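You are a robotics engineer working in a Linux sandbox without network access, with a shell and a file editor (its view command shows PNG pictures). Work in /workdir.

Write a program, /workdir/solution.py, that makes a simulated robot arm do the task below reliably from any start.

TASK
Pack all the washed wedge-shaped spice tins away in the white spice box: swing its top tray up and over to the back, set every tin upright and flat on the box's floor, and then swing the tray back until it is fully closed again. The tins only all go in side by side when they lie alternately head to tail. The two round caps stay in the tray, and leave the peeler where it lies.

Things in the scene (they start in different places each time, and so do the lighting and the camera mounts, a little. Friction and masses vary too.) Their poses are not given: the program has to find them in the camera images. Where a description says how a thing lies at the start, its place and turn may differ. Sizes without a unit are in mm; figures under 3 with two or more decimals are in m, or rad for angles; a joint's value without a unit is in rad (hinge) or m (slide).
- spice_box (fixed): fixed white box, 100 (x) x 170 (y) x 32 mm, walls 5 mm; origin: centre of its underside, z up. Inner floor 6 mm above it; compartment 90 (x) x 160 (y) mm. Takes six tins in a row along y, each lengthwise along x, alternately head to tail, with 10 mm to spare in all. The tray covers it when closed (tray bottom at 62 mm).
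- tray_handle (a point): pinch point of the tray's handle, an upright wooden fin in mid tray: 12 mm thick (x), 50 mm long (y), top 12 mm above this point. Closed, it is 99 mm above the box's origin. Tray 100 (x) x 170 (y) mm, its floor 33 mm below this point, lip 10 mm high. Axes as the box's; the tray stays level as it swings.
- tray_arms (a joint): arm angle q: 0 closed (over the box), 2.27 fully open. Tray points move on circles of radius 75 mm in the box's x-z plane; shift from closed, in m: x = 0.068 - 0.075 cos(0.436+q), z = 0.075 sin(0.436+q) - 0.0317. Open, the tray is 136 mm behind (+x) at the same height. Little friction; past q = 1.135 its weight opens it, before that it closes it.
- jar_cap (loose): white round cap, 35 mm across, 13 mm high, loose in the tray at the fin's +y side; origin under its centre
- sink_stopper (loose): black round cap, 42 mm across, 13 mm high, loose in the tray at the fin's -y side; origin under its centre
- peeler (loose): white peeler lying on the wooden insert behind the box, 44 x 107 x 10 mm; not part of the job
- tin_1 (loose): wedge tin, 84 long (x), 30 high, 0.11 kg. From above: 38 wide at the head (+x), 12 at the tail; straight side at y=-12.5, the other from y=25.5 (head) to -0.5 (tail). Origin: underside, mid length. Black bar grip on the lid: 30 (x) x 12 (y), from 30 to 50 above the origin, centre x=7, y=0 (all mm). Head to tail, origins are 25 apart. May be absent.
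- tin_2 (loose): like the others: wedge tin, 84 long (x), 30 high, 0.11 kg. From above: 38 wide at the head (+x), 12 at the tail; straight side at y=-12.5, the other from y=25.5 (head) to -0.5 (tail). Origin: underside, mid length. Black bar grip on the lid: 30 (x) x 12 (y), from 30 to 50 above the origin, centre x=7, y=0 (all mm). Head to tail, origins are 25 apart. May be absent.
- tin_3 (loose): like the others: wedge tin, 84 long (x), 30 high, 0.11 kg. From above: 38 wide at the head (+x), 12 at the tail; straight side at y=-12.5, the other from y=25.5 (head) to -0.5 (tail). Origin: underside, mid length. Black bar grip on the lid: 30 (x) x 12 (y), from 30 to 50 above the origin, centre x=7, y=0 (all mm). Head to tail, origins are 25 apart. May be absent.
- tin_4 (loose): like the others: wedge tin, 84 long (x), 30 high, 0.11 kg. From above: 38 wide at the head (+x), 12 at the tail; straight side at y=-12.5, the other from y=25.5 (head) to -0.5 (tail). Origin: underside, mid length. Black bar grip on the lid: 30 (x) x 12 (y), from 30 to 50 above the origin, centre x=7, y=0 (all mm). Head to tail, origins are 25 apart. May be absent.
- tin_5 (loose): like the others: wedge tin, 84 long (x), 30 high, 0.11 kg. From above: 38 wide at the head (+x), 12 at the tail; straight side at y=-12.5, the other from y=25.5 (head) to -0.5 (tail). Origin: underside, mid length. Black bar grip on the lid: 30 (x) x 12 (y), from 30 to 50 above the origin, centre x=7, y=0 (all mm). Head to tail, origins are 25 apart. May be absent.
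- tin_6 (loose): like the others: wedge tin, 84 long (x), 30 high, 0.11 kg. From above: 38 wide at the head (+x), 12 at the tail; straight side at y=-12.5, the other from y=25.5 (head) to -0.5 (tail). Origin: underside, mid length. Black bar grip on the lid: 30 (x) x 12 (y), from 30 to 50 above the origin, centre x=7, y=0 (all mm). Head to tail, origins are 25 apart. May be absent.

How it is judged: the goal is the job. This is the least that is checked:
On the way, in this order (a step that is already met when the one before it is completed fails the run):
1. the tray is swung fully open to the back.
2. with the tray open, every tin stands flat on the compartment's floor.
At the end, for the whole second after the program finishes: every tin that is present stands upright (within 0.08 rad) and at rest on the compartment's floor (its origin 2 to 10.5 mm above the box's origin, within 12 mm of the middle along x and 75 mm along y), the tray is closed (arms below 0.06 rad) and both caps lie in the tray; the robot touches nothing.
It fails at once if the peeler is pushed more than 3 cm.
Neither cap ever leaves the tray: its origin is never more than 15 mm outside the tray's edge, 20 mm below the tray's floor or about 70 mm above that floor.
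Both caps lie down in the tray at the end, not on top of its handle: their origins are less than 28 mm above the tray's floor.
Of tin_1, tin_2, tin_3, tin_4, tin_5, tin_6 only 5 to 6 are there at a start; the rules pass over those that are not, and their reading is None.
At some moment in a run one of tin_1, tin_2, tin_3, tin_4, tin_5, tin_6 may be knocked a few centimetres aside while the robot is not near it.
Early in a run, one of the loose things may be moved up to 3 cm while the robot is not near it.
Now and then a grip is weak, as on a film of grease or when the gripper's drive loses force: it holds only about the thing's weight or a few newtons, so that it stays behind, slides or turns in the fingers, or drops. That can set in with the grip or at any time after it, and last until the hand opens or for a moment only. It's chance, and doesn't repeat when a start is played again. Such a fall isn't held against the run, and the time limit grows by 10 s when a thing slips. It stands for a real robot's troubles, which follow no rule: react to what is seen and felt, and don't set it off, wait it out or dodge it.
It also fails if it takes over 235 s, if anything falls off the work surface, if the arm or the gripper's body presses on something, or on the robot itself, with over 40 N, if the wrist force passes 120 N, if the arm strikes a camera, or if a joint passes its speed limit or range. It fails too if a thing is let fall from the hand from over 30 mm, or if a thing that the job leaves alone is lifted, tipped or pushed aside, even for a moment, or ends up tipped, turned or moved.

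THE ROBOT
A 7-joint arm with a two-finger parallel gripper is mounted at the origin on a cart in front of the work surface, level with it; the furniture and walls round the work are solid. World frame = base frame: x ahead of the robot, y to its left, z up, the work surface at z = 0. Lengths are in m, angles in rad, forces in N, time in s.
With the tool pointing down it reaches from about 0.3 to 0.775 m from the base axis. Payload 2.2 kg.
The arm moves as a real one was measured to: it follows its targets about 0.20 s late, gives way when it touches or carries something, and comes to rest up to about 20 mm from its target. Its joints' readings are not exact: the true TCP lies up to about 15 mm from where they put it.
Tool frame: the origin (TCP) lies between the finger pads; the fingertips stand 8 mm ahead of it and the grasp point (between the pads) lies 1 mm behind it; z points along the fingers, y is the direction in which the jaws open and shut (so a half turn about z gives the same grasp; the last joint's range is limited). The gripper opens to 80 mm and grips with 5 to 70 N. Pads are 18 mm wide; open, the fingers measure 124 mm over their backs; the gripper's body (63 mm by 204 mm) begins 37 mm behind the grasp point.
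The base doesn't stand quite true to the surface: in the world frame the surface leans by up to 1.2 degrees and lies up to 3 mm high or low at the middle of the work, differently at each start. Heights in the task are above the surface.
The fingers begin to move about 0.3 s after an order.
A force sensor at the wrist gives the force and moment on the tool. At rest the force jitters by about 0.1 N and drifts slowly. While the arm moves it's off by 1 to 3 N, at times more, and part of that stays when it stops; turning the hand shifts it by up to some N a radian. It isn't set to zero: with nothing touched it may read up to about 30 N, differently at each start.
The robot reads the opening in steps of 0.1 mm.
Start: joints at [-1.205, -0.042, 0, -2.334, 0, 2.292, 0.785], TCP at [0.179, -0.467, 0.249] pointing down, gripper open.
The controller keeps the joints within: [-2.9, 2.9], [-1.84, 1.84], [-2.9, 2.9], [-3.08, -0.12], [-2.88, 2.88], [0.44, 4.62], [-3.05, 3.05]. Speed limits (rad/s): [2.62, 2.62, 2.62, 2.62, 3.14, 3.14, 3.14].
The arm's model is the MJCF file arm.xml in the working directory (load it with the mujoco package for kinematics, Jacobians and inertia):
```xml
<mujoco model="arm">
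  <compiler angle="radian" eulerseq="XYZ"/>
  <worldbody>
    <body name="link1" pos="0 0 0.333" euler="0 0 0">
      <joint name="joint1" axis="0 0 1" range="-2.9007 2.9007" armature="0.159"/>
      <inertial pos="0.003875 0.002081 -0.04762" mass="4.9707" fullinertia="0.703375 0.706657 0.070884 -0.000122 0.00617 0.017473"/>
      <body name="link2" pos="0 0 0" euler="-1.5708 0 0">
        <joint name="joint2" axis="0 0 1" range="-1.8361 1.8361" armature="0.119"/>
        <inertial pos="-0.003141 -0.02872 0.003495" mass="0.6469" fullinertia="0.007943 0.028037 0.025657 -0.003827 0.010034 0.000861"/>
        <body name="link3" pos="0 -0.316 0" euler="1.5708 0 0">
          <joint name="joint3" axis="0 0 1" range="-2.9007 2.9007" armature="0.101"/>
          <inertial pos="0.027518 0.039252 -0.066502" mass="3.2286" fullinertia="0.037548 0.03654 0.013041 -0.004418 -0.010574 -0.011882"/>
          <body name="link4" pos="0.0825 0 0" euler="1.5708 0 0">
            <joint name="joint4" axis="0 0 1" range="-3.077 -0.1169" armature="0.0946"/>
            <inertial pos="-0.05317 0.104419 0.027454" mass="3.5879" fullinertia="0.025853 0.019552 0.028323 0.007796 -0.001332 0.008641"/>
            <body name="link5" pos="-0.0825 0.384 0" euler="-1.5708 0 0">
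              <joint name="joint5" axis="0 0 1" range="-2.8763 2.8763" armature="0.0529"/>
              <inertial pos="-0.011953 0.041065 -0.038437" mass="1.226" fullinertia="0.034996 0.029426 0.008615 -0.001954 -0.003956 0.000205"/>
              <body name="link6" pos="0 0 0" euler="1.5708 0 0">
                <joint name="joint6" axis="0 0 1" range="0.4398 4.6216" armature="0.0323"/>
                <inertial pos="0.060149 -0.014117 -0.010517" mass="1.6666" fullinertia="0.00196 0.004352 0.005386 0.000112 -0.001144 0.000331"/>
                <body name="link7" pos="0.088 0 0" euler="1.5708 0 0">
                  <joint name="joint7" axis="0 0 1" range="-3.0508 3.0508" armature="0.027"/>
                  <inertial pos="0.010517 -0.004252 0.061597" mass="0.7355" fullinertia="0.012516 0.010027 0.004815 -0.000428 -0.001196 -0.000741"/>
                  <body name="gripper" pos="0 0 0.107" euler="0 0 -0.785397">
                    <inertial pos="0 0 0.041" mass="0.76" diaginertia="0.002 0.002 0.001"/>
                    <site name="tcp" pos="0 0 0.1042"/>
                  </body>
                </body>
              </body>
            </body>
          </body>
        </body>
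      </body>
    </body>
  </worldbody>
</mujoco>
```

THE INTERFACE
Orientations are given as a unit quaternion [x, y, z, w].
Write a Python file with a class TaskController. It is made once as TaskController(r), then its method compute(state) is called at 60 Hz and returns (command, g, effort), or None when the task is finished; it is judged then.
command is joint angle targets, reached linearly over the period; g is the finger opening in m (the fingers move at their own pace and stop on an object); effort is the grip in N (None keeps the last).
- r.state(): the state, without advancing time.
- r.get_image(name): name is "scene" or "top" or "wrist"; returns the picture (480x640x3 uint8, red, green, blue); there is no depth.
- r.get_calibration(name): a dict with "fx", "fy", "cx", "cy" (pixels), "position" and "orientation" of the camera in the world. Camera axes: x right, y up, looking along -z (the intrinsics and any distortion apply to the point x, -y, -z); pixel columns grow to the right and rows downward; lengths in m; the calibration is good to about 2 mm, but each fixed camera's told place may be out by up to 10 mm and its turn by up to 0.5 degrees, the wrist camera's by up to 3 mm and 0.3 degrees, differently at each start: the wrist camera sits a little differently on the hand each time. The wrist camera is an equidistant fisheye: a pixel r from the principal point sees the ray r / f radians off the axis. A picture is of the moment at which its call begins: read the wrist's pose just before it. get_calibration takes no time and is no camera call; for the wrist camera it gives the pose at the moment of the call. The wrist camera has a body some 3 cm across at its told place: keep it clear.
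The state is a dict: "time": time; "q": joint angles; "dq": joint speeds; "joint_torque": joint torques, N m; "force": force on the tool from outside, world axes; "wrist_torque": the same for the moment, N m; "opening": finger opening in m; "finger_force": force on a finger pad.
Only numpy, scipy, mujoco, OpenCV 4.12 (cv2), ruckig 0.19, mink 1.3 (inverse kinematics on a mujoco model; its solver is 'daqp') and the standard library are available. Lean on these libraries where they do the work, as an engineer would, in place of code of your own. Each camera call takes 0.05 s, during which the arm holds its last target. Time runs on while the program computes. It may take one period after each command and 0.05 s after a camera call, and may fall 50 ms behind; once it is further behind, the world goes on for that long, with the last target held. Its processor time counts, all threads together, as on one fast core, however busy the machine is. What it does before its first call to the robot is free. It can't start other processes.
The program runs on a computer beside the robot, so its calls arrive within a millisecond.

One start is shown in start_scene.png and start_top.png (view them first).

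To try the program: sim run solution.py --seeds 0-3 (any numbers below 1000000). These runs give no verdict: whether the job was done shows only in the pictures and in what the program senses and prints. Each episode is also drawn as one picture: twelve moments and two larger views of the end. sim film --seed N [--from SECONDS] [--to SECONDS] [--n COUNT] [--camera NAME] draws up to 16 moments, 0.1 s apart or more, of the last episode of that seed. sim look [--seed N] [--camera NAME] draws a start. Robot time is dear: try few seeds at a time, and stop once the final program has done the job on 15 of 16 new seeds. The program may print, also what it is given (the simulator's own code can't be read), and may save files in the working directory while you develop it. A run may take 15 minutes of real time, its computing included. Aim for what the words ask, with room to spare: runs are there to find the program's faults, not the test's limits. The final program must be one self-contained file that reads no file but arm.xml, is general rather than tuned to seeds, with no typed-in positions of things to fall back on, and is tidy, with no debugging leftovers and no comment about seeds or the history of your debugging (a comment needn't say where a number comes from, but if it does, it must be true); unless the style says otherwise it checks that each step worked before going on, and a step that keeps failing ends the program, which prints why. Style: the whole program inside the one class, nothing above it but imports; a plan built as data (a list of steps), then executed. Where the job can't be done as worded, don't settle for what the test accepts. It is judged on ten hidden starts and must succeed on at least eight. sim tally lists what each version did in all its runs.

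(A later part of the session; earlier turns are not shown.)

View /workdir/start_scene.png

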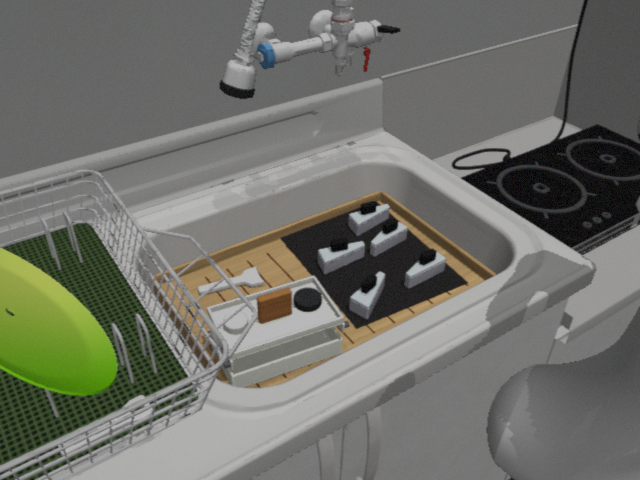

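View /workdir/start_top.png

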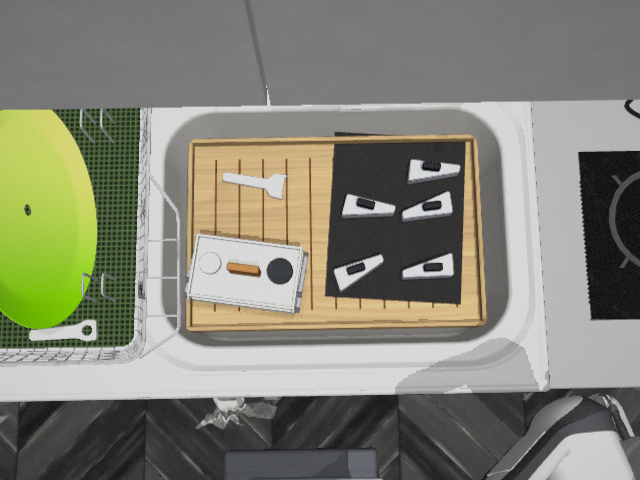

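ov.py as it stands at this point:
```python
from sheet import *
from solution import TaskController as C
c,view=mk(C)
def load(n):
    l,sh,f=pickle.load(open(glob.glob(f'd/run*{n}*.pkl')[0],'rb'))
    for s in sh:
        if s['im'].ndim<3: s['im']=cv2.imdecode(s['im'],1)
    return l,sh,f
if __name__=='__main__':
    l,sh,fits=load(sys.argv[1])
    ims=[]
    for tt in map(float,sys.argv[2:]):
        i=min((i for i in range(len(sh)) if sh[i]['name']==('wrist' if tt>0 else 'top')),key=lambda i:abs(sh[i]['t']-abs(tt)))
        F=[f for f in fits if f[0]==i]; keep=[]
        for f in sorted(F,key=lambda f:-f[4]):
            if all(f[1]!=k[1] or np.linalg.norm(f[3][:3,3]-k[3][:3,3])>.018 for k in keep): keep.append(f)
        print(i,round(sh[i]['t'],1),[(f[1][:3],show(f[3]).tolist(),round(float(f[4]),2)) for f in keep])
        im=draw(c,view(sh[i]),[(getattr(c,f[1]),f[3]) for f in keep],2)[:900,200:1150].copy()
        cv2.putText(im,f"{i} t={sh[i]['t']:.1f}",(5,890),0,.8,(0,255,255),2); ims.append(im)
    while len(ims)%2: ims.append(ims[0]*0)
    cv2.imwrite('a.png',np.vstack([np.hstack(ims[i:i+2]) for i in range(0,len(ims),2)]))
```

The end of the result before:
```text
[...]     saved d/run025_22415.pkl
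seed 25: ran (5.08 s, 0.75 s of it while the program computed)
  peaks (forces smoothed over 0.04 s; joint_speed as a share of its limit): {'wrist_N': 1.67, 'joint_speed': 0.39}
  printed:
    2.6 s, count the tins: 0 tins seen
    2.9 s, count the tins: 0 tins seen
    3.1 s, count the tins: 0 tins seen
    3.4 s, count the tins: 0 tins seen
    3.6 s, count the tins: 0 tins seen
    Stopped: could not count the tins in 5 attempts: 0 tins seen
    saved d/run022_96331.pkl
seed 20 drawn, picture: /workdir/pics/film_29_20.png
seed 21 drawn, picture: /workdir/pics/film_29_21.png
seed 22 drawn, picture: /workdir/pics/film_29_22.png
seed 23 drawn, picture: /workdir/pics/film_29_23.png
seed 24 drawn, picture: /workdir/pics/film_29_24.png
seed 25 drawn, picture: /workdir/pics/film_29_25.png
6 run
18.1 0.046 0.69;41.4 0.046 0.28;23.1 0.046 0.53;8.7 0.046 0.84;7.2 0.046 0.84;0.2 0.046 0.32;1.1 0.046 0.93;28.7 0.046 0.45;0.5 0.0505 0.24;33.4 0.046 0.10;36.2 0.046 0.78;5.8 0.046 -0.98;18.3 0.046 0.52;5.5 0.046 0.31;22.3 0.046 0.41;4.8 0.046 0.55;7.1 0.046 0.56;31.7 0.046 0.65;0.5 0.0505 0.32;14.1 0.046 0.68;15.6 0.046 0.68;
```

```bash
cd /workdir; python - <<'E'
from ov import *
ims=[]
for n in ('58299','88143','96331'):
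    l,sh,fits=load(n); print([(x['name'],round(x['t'],2)) for x in sh][:3],show([f for f in fits if f[1]=='tray_shape'][-1][3]),l[-1][1])
    ims.append(np.hstack([x['im'][...,::-1] for x in sh[:3]]))
cv2.imwrite('a.png',np.vstack(ims))
E
```

View /workdir/a.png

```text
[('top', 0.1), ('wrist', 2.18), ('top', 2.59)] [ 475.1 -189.3   90.5    1.    -0.3   -1.9] [ 0.4735 -0.1951  0.29   -1.5345  0.      0.    ]
[('top', 0.1), ('wrist', 2.22), ('top', 2.62)] [ 481.9 -216.5   87.6    3.8    1.2   -2.2] [ 0.4818 -0.2168  0.29   -1.5057 -0.     -0.    ]
[('top', 0.1), ('wrist', 2.23), ('top', 2.6)] [ 489.3 -222.9   90.9   -7.7    0.5   -2. ] [ 0.4811 -0.2213  0.29   -1.6681 -0.     -0.    ]
```

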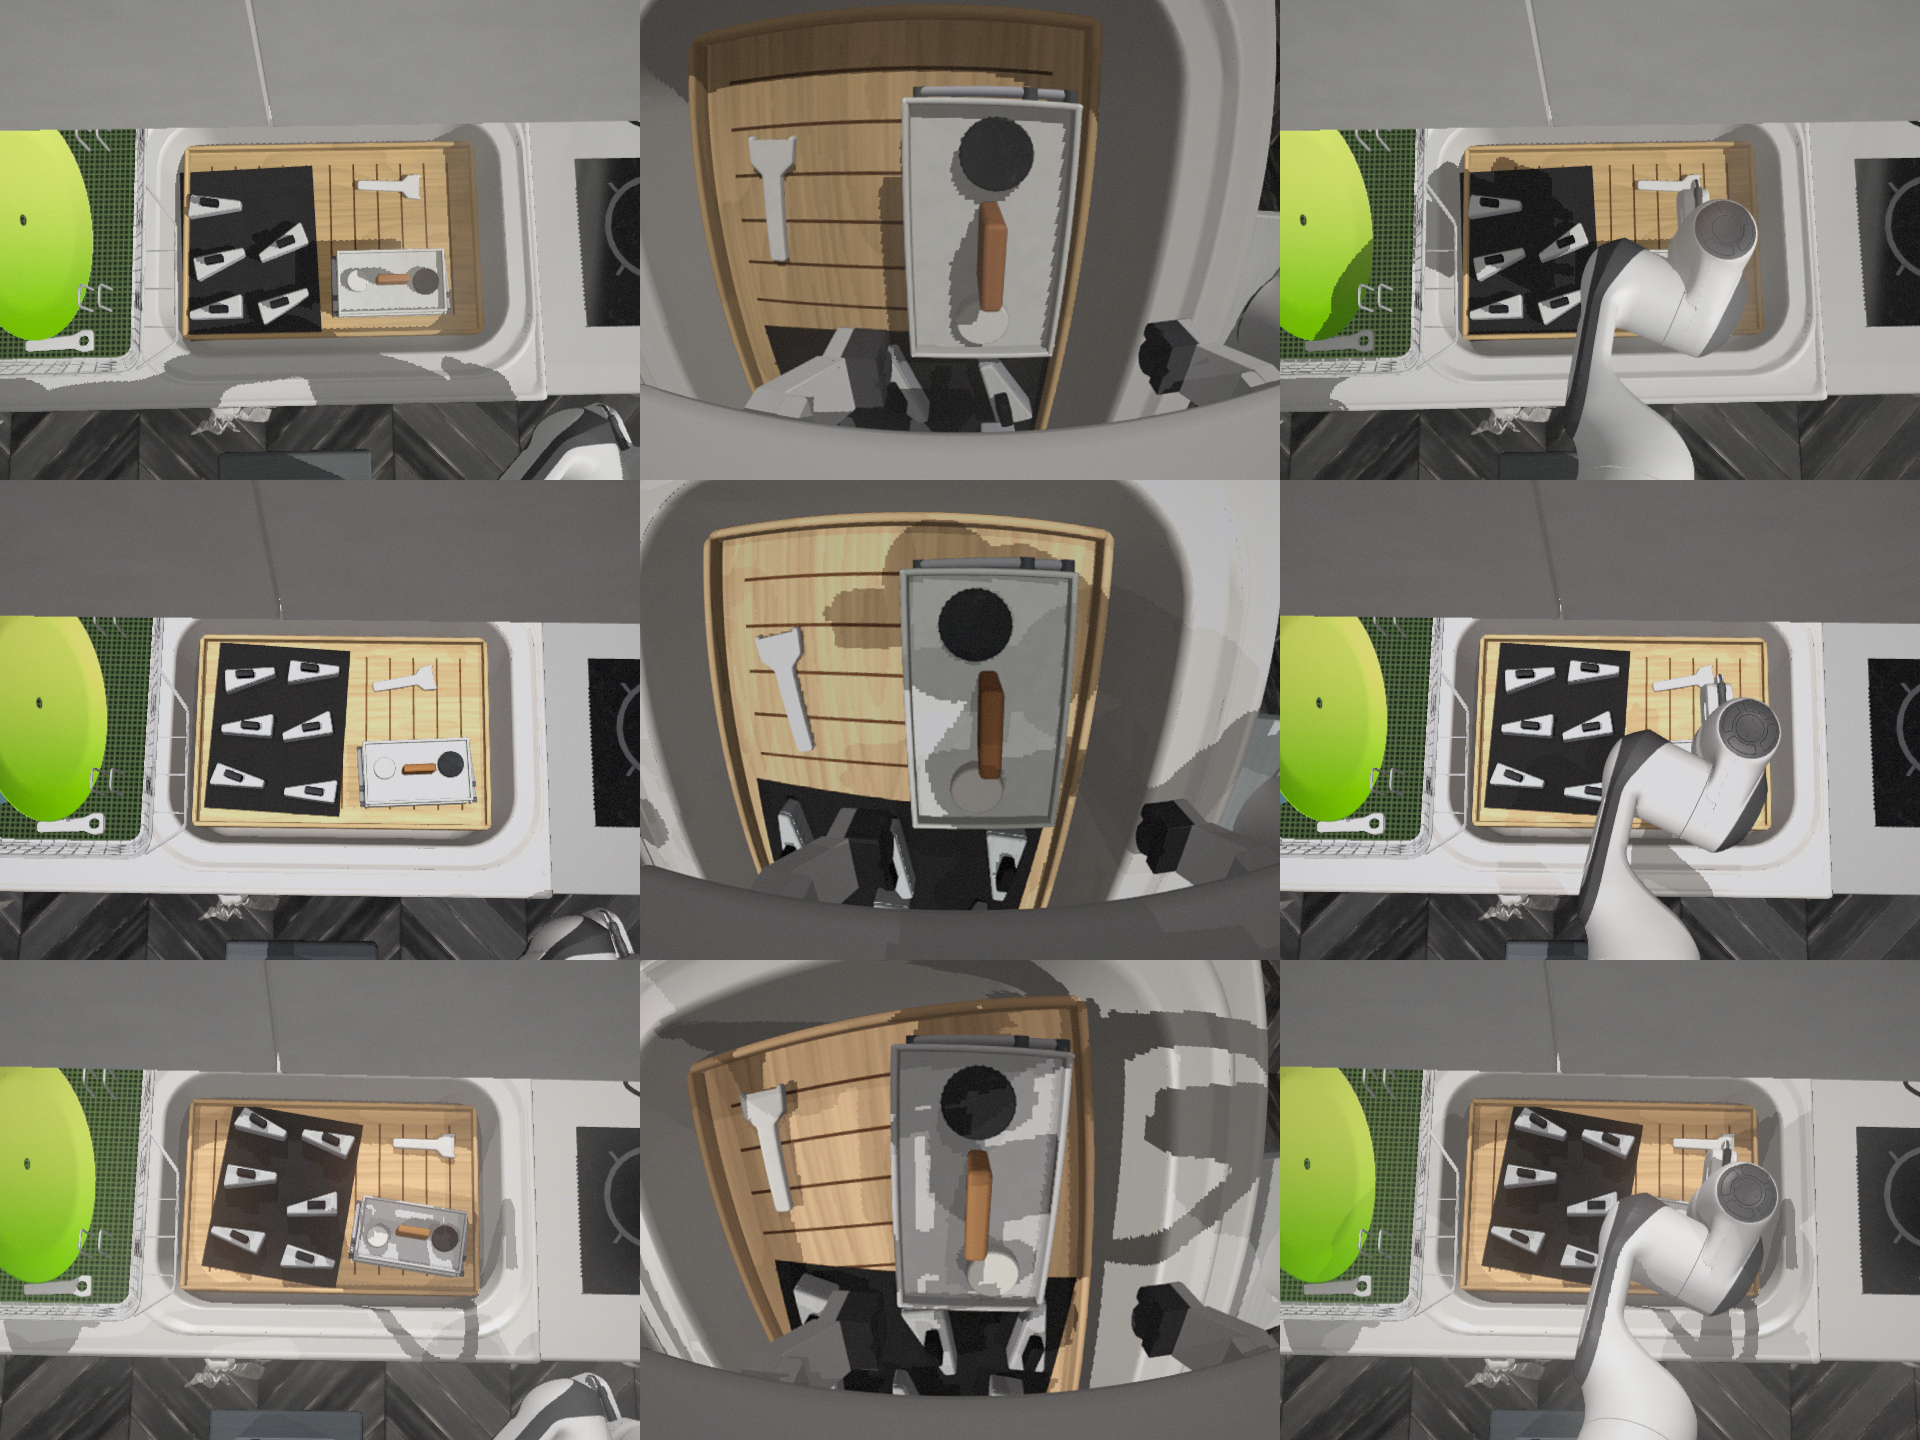

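```bash
cd /workdir; rm -f pics/look_*; for s in $(seq 14 19) $(seq 26 55); do sim look --seed $s --camera top | awk '{print $2}'; done > looks.txt; python -c "
import cv2,numpy as np
S=list(range(14,20))+list(range(26,56))
ims=[cv2.imread(f.strip())[90:370,140:530].copy() for f in open('looks.txt')]
for i,s in zip(ims,S): cv2.putText(i,str(s),(5,25),0,.9,(0,0,255),2)
cv2.imwrite('a.png',np.vstack([np.hstack(ims[i:i+6]) for i in range(0,36,6)]))"
```

View /workdir/a.png

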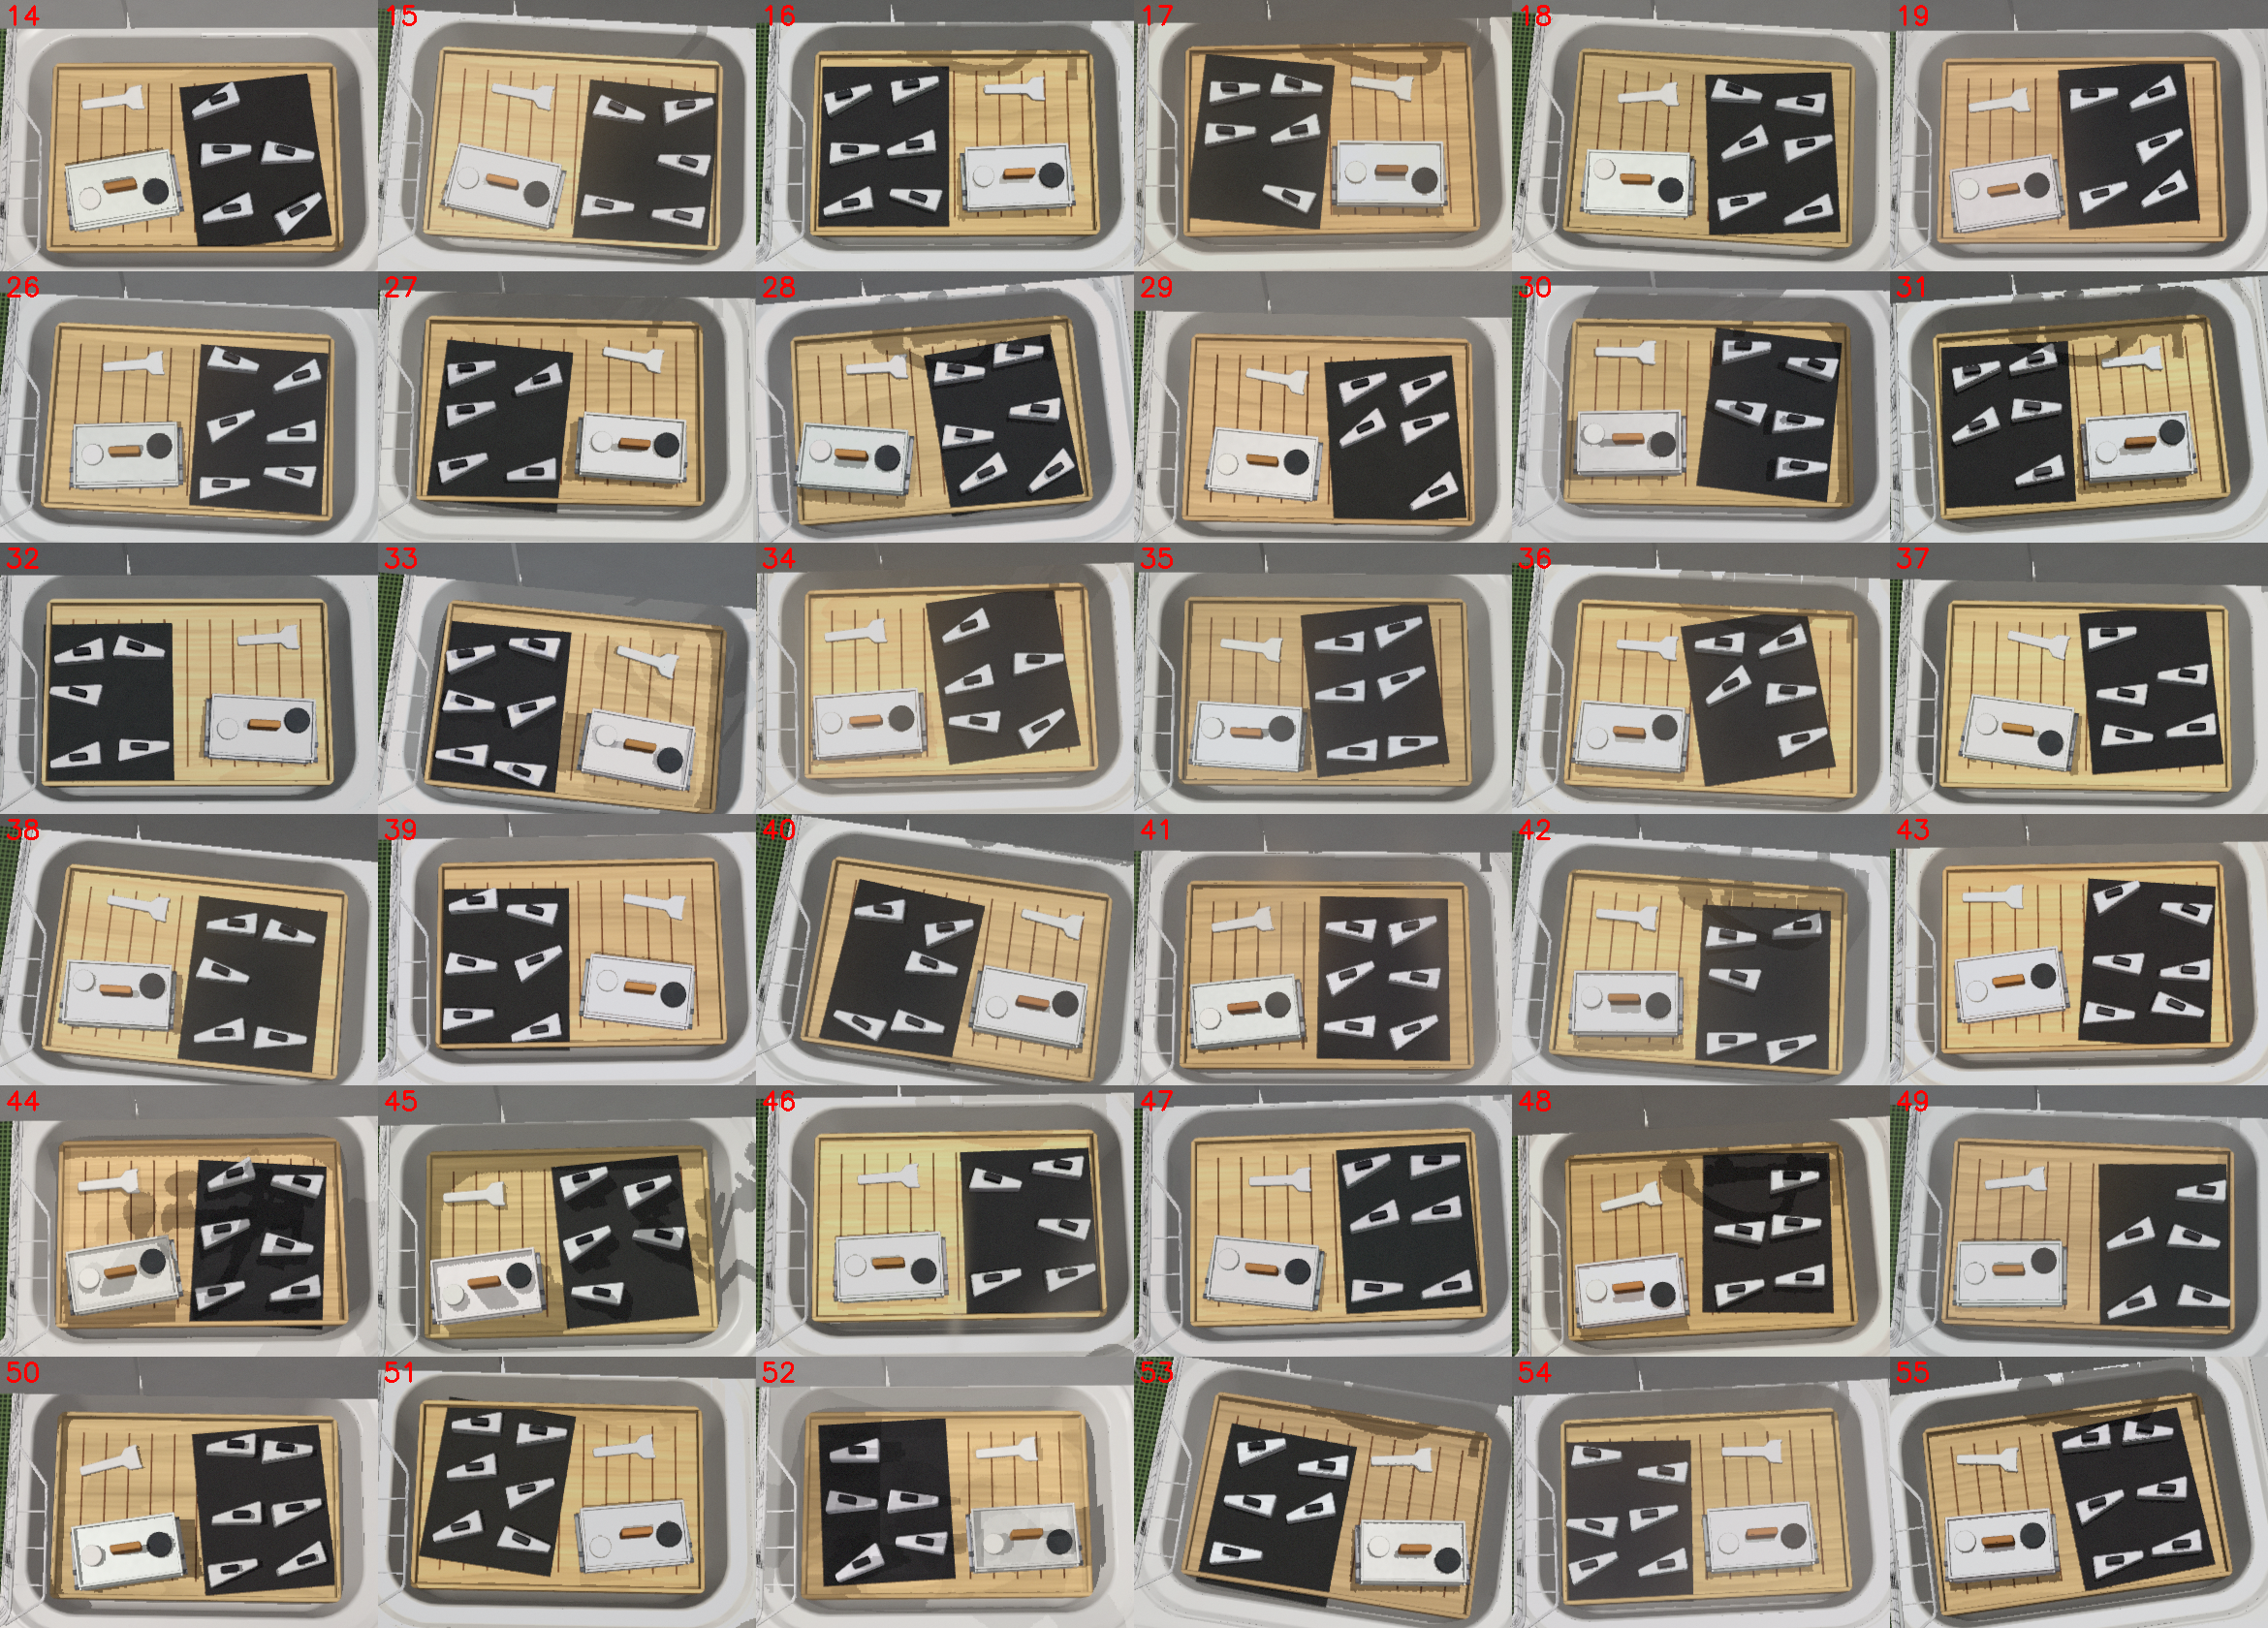

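```bash
cd /workdir; cat > x5.py <<'E'

Base2=TaskController
class TaskController(Base2):
    def side(s,x,z,yaw,y0,y1):
        yield from s.move([x,y0,z,yaw,0,0]); yield from s.settle()
        g=s.force_guard(3.5); f0=s.state['force'].copy(); m0=s.state['wrist_torque'].copy(); t0=s.state['joint_torque'].copy()
        hit=yield from s.move([x,y1,z,yaw,0,0],.018,stop=lambda:g() or abs(s.lag[1])>.004)
        print('side',x,z,yaw,hit,s.tool()[:3,3],s.state['force']-f0,s.state['wrist_torque']-m0,s.lag[:3]); s.look('scene')
        yield from s.move([x,y0,z,yaw,0,0])
    def execute(s):
        H=np.pi/2
        yield from s.find_box(); print(show(s.box),s.top_shift)
        for x,z in ((.42,.3),(.52,.3),(.62,.28)):
            yield from s.move([x,-.03,z,-H,.95,0],.2); yield from s.steady_look()
        yield from s.move([.5,0,.25,-H,0,0],.2)
        yield from s.side(.46,.23,-H,.08,.15)
        yield from s.move([.46,0,.2,-H,0,0],.2)
        yield from s.move([.46,0,.2,0,0,0],.2)
        yield from s.move([.46,0,.16,0,0,0],.2)
        yield from s.side(.46,.16,0,.06,.135)
        yield from s.side(.65,.16,0,.06,.135)
        yield from s.side(.65,.21,0,.05,.135)
E
cat solution.py wrap.py x5.py > p5.py; sim run p5.py --seeds 22; python - <<'E'
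from ov import *
import os
l,sh,f=load(sorted(os.listdir('d'))[-1][7:12]); print(len(sh))
ims=[x['im'][...,::-1] for x in sh[2:]]; ims+= [ims[0]*0]*(9-len(ims))
cv2.imwrite('a.png',np.vstack([np.hstack(ims[i:i+3]) for i in (0,3,6)]))
E
```

View /workdir/a.png

```text
seed 22: ran (29.89 s, 0.26 s of it while the program computed)
  peaks (forces smoothed over 0.04 s; joint_speed as a share of its limit): {'wrist_N': 2.98, 'joint_speed': 0.42}
  printed:
    [481.9, -216.5, 87.6, 3.8, 1.2, -2.2] [ 0.0029 -0.0065 -0.    ]
    side 0.46 0.23 -1.5707963267948966 False [0.46   0.1497 0.2299] [-0.1222  0.289  -0.3401] [0.0349 0.0104 0.0062] [-0.     -0.      0.0001]
    side 0.46 0.16 0 True [0.4601 0.0806 0.1603] [-0.2076 -5.6175  0.8969] [-0.621   0.0458  0.0754] [-0.      0.0001 -0.0003]
    side 0.65 0.16 0 True [0.65   0.0785 0.1595] [-0.594  -4.8487  1.1681] [-0.4229  0.0407  0.0819] [-0.      0.0001  0.0005]
    side 0.65 0.21 0 True [0.6497 0.0793 0.2102] [-0.9622 -6.5575  1.324 ] [-0.8989  0.1676  0.1639] [ 0.0004  0.0001 -0.0002]
    saved d/run026_65003.pkl
seed 22 drawn, picture: /workdir/pics/film_30_22.png
1 run
9
```

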